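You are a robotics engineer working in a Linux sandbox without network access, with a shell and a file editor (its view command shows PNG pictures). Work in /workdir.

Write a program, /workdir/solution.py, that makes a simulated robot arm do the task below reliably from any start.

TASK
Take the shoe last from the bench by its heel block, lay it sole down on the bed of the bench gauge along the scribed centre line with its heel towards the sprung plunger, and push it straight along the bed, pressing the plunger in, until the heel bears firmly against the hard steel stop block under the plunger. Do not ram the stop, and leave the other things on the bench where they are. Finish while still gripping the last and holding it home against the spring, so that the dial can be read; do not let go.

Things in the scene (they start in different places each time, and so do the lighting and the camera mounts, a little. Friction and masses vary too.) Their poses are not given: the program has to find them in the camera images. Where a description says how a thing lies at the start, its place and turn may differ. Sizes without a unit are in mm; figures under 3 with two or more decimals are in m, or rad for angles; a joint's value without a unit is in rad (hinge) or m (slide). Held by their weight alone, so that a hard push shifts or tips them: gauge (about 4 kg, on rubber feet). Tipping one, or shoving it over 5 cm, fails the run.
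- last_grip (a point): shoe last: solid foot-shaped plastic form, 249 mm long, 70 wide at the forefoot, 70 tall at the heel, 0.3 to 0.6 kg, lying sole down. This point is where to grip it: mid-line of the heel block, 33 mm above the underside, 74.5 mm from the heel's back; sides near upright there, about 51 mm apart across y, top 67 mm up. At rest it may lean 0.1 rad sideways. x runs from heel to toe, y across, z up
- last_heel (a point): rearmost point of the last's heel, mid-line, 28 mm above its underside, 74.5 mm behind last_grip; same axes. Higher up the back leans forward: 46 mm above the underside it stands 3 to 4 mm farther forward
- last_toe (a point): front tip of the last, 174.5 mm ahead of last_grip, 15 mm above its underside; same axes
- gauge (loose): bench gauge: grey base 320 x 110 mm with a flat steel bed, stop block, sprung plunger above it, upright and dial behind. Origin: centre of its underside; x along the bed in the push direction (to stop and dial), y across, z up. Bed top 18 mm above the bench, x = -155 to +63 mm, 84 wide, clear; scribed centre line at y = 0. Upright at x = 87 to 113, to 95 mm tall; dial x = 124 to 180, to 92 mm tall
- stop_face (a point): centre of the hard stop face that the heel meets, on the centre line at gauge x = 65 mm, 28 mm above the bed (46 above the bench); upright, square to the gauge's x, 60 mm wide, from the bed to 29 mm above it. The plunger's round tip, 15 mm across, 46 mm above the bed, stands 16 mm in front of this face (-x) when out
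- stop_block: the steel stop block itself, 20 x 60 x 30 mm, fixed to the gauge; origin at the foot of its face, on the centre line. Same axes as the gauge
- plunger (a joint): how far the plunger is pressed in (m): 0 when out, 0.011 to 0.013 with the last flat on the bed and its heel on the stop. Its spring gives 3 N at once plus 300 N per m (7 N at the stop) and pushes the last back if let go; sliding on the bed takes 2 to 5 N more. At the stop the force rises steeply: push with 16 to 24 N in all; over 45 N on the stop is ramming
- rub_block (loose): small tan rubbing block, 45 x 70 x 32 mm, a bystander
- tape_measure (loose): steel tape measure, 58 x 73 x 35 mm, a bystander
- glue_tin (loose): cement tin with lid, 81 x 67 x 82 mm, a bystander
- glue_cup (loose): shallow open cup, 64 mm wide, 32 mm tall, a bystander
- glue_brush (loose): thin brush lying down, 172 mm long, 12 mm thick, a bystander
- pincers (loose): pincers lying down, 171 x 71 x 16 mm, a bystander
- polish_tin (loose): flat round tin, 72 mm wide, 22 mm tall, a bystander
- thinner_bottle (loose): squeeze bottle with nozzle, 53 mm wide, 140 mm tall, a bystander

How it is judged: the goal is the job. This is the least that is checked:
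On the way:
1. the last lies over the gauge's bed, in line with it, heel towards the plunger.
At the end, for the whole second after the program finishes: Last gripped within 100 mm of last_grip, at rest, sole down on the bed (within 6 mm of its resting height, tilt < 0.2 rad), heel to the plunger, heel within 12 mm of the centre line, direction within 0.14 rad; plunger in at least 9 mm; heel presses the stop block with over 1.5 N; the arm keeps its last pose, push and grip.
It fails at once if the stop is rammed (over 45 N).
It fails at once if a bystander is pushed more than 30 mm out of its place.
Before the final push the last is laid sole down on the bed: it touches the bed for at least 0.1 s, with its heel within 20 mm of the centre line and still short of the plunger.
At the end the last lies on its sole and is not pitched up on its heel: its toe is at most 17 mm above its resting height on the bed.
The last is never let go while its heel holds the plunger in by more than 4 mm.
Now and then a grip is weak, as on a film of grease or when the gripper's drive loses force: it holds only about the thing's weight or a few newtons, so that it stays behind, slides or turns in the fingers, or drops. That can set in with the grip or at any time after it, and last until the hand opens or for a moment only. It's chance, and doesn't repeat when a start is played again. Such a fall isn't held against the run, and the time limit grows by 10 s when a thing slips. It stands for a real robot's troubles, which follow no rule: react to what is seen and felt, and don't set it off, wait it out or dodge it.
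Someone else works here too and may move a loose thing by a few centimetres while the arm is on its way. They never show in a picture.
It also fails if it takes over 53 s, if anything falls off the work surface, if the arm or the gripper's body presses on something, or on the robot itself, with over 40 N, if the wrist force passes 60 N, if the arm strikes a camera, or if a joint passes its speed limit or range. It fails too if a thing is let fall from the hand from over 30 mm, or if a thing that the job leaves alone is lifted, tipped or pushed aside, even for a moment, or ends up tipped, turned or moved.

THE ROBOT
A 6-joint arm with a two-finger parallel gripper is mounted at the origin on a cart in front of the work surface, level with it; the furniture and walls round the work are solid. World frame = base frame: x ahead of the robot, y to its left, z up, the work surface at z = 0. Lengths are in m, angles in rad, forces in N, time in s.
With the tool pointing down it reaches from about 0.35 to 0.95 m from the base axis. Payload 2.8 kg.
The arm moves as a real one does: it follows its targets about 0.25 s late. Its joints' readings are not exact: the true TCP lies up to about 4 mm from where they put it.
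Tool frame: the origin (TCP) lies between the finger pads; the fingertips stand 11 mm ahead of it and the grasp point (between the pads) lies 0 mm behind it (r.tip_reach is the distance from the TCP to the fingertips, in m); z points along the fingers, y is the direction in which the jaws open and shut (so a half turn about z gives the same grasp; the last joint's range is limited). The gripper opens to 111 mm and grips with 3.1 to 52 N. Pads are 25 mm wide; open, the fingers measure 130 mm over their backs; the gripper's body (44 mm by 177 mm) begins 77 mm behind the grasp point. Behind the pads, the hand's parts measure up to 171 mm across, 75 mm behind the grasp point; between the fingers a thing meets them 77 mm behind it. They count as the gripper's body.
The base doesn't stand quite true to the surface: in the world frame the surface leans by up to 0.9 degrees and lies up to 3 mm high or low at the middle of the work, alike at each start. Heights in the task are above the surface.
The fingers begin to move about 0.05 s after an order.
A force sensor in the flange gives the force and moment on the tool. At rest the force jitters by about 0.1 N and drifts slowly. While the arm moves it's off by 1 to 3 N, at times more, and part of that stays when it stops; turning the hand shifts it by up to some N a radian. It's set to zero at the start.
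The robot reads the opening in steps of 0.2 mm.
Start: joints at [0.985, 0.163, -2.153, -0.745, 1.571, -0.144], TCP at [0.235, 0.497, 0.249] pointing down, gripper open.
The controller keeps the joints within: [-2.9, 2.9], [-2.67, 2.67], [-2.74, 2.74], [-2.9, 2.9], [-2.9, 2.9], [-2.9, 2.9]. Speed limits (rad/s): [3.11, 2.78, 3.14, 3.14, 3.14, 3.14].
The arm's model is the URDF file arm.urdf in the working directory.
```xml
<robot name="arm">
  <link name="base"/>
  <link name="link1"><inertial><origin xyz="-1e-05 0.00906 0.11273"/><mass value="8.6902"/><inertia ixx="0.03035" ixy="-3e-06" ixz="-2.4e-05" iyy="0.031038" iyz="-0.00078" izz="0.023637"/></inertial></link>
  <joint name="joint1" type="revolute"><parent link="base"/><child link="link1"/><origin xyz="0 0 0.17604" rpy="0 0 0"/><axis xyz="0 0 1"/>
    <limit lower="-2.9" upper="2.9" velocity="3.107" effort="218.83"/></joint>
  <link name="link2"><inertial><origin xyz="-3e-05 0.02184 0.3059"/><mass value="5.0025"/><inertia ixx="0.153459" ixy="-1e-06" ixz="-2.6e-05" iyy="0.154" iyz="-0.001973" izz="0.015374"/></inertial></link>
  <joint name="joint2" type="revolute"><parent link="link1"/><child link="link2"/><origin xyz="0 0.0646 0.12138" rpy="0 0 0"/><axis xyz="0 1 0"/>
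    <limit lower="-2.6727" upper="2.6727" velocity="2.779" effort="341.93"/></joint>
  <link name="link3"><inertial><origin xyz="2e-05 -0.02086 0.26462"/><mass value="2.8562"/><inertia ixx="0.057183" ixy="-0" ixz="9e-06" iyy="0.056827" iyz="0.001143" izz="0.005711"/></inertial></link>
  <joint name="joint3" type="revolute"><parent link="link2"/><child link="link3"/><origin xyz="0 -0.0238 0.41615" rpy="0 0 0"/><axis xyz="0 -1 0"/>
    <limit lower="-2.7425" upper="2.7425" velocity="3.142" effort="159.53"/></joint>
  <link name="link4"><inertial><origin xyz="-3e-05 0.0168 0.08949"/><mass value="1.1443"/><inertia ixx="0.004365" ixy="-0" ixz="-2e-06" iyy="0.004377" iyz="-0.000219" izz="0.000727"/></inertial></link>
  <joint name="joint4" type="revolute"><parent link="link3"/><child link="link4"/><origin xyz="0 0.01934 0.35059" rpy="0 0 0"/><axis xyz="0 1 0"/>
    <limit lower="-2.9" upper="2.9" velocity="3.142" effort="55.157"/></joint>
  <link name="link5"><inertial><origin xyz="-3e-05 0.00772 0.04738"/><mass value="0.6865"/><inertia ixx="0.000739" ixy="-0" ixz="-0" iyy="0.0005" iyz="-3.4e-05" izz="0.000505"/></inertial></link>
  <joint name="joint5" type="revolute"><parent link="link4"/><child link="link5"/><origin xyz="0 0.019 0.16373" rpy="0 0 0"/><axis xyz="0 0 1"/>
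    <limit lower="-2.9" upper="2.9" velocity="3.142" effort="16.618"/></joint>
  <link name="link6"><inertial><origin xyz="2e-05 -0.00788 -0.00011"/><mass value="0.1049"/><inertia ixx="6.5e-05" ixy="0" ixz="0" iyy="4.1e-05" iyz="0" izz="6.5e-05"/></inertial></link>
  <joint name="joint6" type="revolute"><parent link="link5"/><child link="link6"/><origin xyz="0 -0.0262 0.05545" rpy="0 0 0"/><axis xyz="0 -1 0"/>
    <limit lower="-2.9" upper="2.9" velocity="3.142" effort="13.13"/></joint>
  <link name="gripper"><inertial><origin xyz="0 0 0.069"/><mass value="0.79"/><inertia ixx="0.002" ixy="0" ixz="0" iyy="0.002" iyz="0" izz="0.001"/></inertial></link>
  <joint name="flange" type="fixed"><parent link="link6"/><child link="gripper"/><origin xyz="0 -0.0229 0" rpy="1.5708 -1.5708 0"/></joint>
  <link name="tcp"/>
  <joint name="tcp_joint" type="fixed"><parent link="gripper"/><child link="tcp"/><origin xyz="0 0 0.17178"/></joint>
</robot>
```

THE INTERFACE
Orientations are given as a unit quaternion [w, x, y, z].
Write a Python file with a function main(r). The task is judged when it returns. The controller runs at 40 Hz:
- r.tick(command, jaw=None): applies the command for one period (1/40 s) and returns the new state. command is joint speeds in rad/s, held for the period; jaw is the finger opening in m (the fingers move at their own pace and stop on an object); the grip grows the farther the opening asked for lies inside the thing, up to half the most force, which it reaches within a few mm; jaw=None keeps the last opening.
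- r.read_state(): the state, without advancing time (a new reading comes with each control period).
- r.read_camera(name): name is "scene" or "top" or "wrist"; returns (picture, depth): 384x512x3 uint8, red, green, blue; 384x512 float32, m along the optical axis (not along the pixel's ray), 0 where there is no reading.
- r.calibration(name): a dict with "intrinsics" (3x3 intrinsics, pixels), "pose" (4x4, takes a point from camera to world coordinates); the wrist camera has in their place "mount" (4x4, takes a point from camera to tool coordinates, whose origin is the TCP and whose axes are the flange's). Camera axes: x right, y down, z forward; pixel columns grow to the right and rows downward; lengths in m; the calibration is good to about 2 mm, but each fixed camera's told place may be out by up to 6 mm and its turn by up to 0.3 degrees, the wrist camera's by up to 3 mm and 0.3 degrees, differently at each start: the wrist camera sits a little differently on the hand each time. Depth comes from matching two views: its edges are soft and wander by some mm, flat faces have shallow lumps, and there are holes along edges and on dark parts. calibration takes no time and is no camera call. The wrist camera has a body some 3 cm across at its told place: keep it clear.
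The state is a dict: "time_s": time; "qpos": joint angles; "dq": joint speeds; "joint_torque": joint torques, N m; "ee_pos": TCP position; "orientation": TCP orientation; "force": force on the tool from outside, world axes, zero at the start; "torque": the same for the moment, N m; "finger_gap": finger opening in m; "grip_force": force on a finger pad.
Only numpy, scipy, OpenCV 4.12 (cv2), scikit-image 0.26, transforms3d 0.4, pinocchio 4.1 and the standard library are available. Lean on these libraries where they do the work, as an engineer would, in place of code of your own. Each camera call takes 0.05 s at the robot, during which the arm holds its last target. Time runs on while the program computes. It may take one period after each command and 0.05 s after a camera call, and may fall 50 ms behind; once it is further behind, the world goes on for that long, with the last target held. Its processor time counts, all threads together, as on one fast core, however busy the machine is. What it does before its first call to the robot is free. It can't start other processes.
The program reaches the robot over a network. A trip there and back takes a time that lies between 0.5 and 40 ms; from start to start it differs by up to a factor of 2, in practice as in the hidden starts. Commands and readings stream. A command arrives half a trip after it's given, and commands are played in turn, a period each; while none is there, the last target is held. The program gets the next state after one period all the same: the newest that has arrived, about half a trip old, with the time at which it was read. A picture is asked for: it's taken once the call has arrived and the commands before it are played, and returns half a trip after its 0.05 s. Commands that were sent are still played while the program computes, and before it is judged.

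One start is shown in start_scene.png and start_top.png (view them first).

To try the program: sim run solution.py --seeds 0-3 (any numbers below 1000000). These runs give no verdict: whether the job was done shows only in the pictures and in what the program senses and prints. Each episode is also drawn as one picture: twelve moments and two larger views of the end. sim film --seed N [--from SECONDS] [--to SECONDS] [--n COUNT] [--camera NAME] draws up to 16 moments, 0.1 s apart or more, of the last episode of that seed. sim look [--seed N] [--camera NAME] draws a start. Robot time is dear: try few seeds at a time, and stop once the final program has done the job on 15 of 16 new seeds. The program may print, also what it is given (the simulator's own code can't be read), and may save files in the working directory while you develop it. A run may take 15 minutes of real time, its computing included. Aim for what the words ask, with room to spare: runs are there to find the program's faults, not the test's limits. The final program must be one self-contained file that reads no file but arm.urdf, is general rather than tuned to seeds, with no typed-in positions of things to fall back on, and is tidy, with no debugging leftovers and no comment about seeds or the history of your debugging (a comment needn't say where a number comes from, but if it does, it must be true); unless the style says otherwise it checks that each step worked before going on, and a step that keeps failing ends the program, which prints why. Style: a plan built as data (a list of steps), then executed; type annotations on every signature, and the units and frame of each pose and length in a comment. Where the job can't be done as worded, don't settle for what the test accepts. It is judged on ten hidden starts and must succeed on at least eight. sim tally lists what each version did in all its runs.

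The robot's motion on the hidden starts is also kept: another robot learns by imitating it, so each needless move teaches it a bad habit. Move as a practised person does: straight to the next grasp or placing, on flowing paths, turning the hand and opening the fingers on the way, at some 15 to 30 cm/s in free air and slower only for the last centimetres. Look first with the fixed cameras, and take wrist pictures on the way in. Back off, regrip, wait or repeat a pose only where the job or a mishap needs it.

View /workdir/start_scene.png

View /workdir/start_top.png

```bash
cd /workdir; ls -la; sim --help; cat arm.urdf | head -5; nproc; python --version
```

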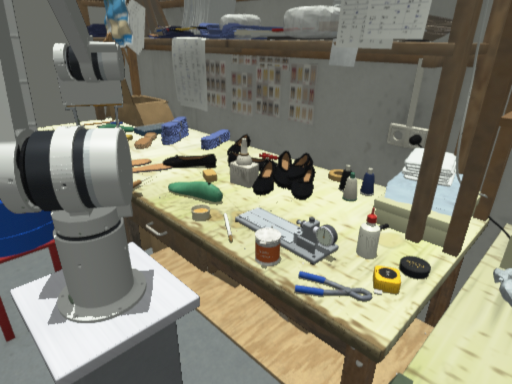

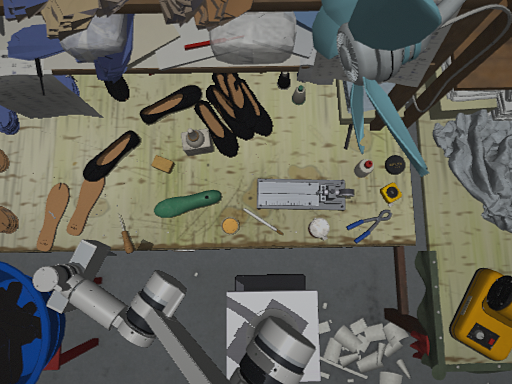

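```text
total 580
drwxr-xr-x  3 agent agent   4096 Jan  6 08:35 .
drwxr-xr-x 23 root  root    4096 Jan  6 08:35 ..
-rw-r--r--  1 agent agent   3052 Jan  1  1970 arm.urdf
drwxr-xr-x  2 agent agent   4096 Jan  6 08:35 pics
-rw-r--r--  1 agent agent 260618 Jan  1  1970 start_scene.png
-rw-r--r--  1 agent agent 312391 Jan  1  1970 start_top.png
usage: sim [-h] {run,look,film,tally} ...

positional arguments:
  {run,look,film,tally}

options:
  -h, --help            show this help message and exit
<robot name="arm">
  <link name="base"/>
  <link name="link1"><inertial><origin xyz="-1e-05 0.00906 0.11273"/><mass value="8.6902"/><inertia ixx="0.03035" ixy="-3e-06" ixz="-2.4e-05" iyy="0.031038" iyz="-0.00078" izz="0.023637"/></inertial></link>
  <joint name="joint1" type="revolute"><parent link="base"/><child link="link1"/><origin xyz="0 0 0.17604" rpy="0 0 0"/><axis xyz="0 0 1"/>
    <limit lower="-2.9" upper="2.9" velocity="3.107" effort="218.83"/></joint>
4
Python 3.13.15
```

```bash
cd /workdir; sim run --help; sim look --help; sim film --help; ls pics; for s in 1 2 3 4 5 6; do sim look --seed $s --camera top; done; ls pics
```

```text
usage: sim run [-h] [--seeds SEEDS] [--film] program

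positional arguments:
  program

options:
  -h, --help     show this help message and exit
  --seeds SEEDS
  --film
usage: sim look [-h] [--seed SEED] [--camera CAMERA]

options:
  -h, --help       show this help message and exit
  --seed SEED
  --camera CAMERA
usage: sim film [-h] [--seed SEED] [--from START] [--to STOP] [--n N]
                [--camera CAMERA]

options:
  -h, --help       show this help message and exit
  --seed SEED
  --from START
  --to STOP
  --n N
  --camera CAMERA
picture: /workdir/pics/look_1.png
picture: /workdir/pics/look_2.png
picture: /workdir/pics/look_3.png
picture: /workdir/pics/look_4.png
picture: /workdir/pics/look_5.png
picture: /workdir/pics/look_6.png
look_1.png
look_2.png
look_3.png
look_4.png
look_5.png
look_6.png
```

```bash
cd /workdir; python -c "
import cv2,numpy as np
im=[cv2.imread(f'pics/look_{i}.png') for i in range(1,7)]
print(im[0].shape)
cv2.imwrite('pics/m.png',np.vstack([np.hstack(im[:3]),np.hstack(im[3:])]))"
cat > cap.py <<'E'
import numpy as np, pickle, time, os
def main(r):
    d={}
    for n in ['scene','top','wrist']:
        d[n]=r.read_camera(n); d[n+'_cal']=r.calibration(n)
    d['state']=r.read_state()
    print(d['state'], [d[n+'_cal'] for n in ['scene','top','wrist']], r.tip_reach, dir(r))
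    pickle.dump(d,open(f'/workdir/data/cap_{time.time():.3f}.pkl','wb'))
E
mkdir -p data; sim run cap.py --seeds 0-0; ls data
```

View /workdir/pics/m.png

```text
(384, 512, 3)
seed 0: ran (1.5 s)
  peaks (forces smoothed over 0.04 s; joint_speed as a share of its limit): {'wrist_N': 0.03, 'joint_speed': 0.0}
  printed:
    {'time_s': 0.1917, 'qpos': array([ 0.98459811,  0.16307402, -2.15382889, -0.74449615,  1.57080555,
           -0.1444002 ]), 'dq': array([ 0.00064542,  0.00322007, -0.00063063,  0.00061651, -0.00023852,
           -0.00144158]), 'joint_torque': array([-1.26963179e-01, -2.27953101e+01,  1.66040790e+01, -4.36606740e+00,
           -9.78595635e-03, -4.36679359e-03]), 'ee_pos': array([0.2349209 , 0.4968255 , 0.24884102]), 'orientation': array([ 3.24199505e-04,  8.44856382e-01,  5.34992566e-01, -7.37085395e-04]), 'force': array([0.07011504, 0.01687581, 0.0212293 ]), 'torque': array([-0.00194162, -0.00135504,  0.00013686]), 'grip_force': 0.0, 'finger_gap': 0.11097900000000001} [{'intrinsics': array([[342.18255871,   0.        , 255.52119001],
           [  0.        , 342.18255871, 192.96780751],
           [  0.        ,   0.        ,   1.        ]]), 'pose': array([[ 0.68543907, -0.32612569,  0.651011  , -0.21127386],
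           [-0.7273118 , -0.26428597,  0.6333802 , -0.70737313],
           [-0.03450847, -0.90763151, -0.41834699,  0.52754194],
           [ 0.        ,  0.        ,  0.        ,  1.        ]])}, {'intrinsics': array([[382.66853941,   0.        , 266.18872341],
           [  0.        , 382.66853941, 187.34133529],
           [  0.        ,   0.        ,   1.        ]]), 'pose': array([[ 2.59227350e-03, -9.83251442e-01,  1.82235787e-01,
             2.86144634e-01],
           [-9.99995782e-01, -2.78764033e-03, -8.15914429e-04,
             1.71141090e-02],
           [ 1.31025687e-03, -1.82232903e-01, -9.83254521e-01,
             1.36317025e+00],
           [ 0.00000000e+00,  0.00000000e+00,  0.00000000e+00,
             1.00000000e+00]])}, {'intrinsics': array([[387.05530059,   0.        , 255.99942338],
           [  0.        , 387.05530059, 192.38946816],
           [  0.        ,   0.        ,   1.        ]]), 'mount': array([[ 3.95306355e-04, -9.72137410e-01, -2.34411390e-01,
             6.38982743e-02],
           [ 9.99999878e-01,  4.53618263e-04, -1.94841115e-04,
            -1.51196951e-02],
           [ 2.95745624e-04, -2.34411284e-01,  9.72137471e-01,
            -1.51341024e-01],
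           [ 0.00000000e+00,  0.00000000e+00,  0.00000000e+00,
             1.00000000e+00]])}] 0.011 ['IKError', '__class__', '__delattr__', '__dict__', '__dir__', '__doc__', '__eq__', '__format__', '__ge__', '__getattribute__', '__getstate__', '__gt__', '__hash__', '__init__', '__init_subclass__', '__le__', '__lt__', '__module__', '__ne__', '__new__', '__reduce__', '__reduce_ex__', '__repr__', '__setattr__', '__sizeof__', '__str__', '__subclasshook__', '__weakref__', 'calibration', 'read_camera', 'read_state', 'tick', 'tip_reach']
1 run
cap_1799224790.798.pkl
```

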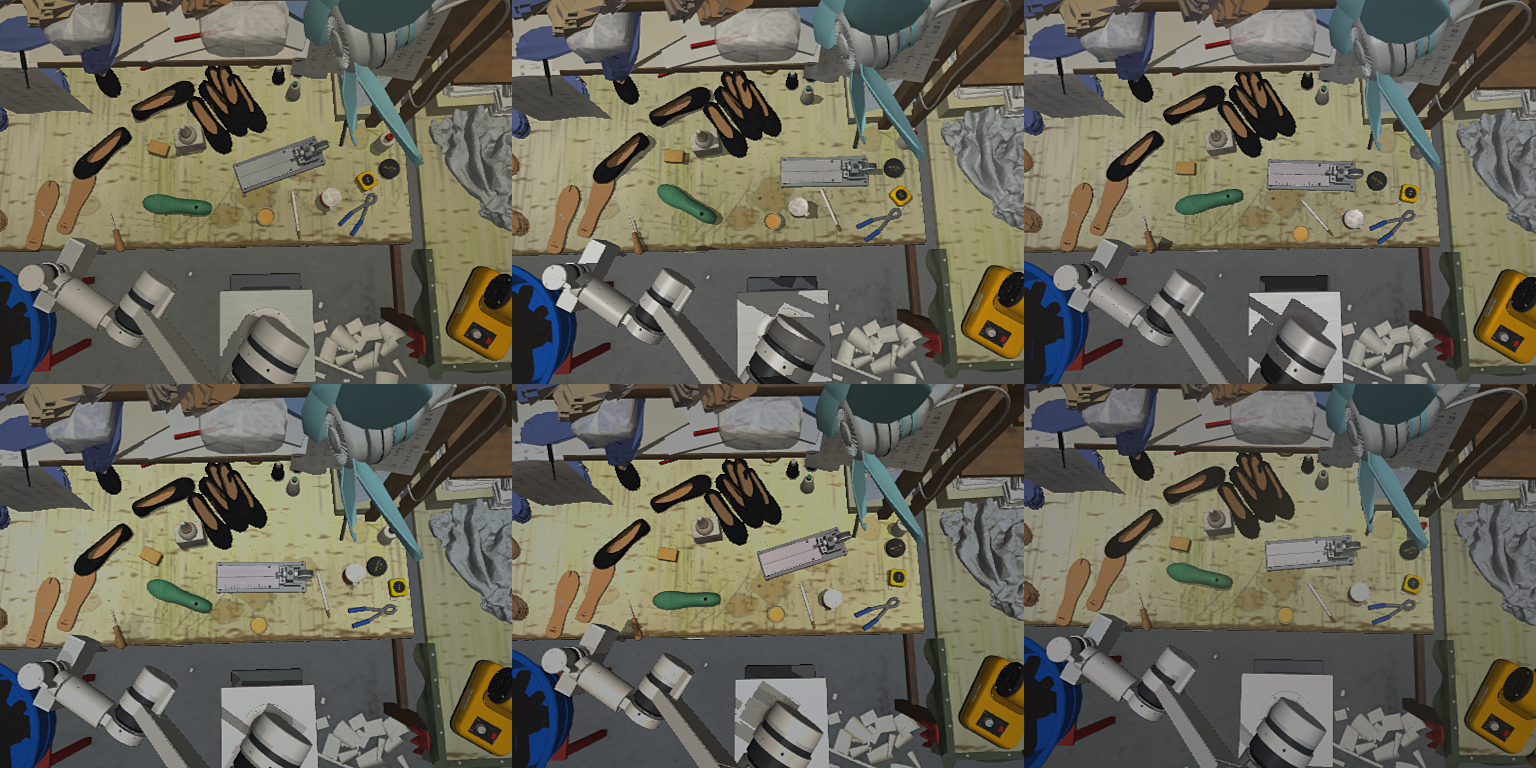

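```bash
cd /workdir; sed -i '/print(/d' cap.py; sim run cap.py --seeds 1-7 | grep seed; ls data
cat > viz.py <<'E'
import numpy as np,cv2,pickle,glob
def cloud(dep,K,T):
    v,u=np.mgrid[:dep.shape[0],:dep.shape[1]]
    P=np.stack([(u-K[0,2])/K[0,0]*dep,(v-K[1,2])/K[1,1]*dep,dep],-1)
    return P@T[:3,:3].T+T[:3,3]
if __name__=='__main__':
    d=pickle.load(open(sorted(glob.glob('data/cap*'))[0],'rb'))
    out=[]
    for n,sl in [('top',np.s_[120:260,130:420]),('scene',np.s_[160:300,140:430])]:
        im,dep=d[n];c=d[n+'_cal'];P=cloud(dep,c['intrinsics'],c['pose'])
        h=cv2.applyColorMap(np.clip((P[...,2]+.01)/.11*255,0,255).astype(np.uint8),cv2.COLORMAP_TURBO);h[dep==0]=0
        for a in (im[...,::-1],h): out.append(cv2.resize(a[sl],None,fx=3,fy=3,interpolation=cv2.INTER_NEAREST))
    cv2.imwrite('pics/v.png',np.hstack([np.vstack(out[:2]),np.vstack(out[2:])]))
E
python viz.py
```

View /workdir/pics/v.png

```text
seed 1: ran (1.52 s)
seed 2: ran (1.5 s)
seed 3: ran (1.52 s)
seed 4: ran (1.52 s)
seed 5: ran (1.51 s)
seed 6: ran (1.51 s)
seed 7: ran (1.5 s)
cap_1799224790.798.pkl
cap_1799224806.829.pkl
cap_1799224806.888.pkl
cap_1799224807.419.pkl
cap_1799224808.023.pkl
cap_1799224812.885.pkl
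cap_1799224813.002.pkl
cap_1799224814.726.pkl
```

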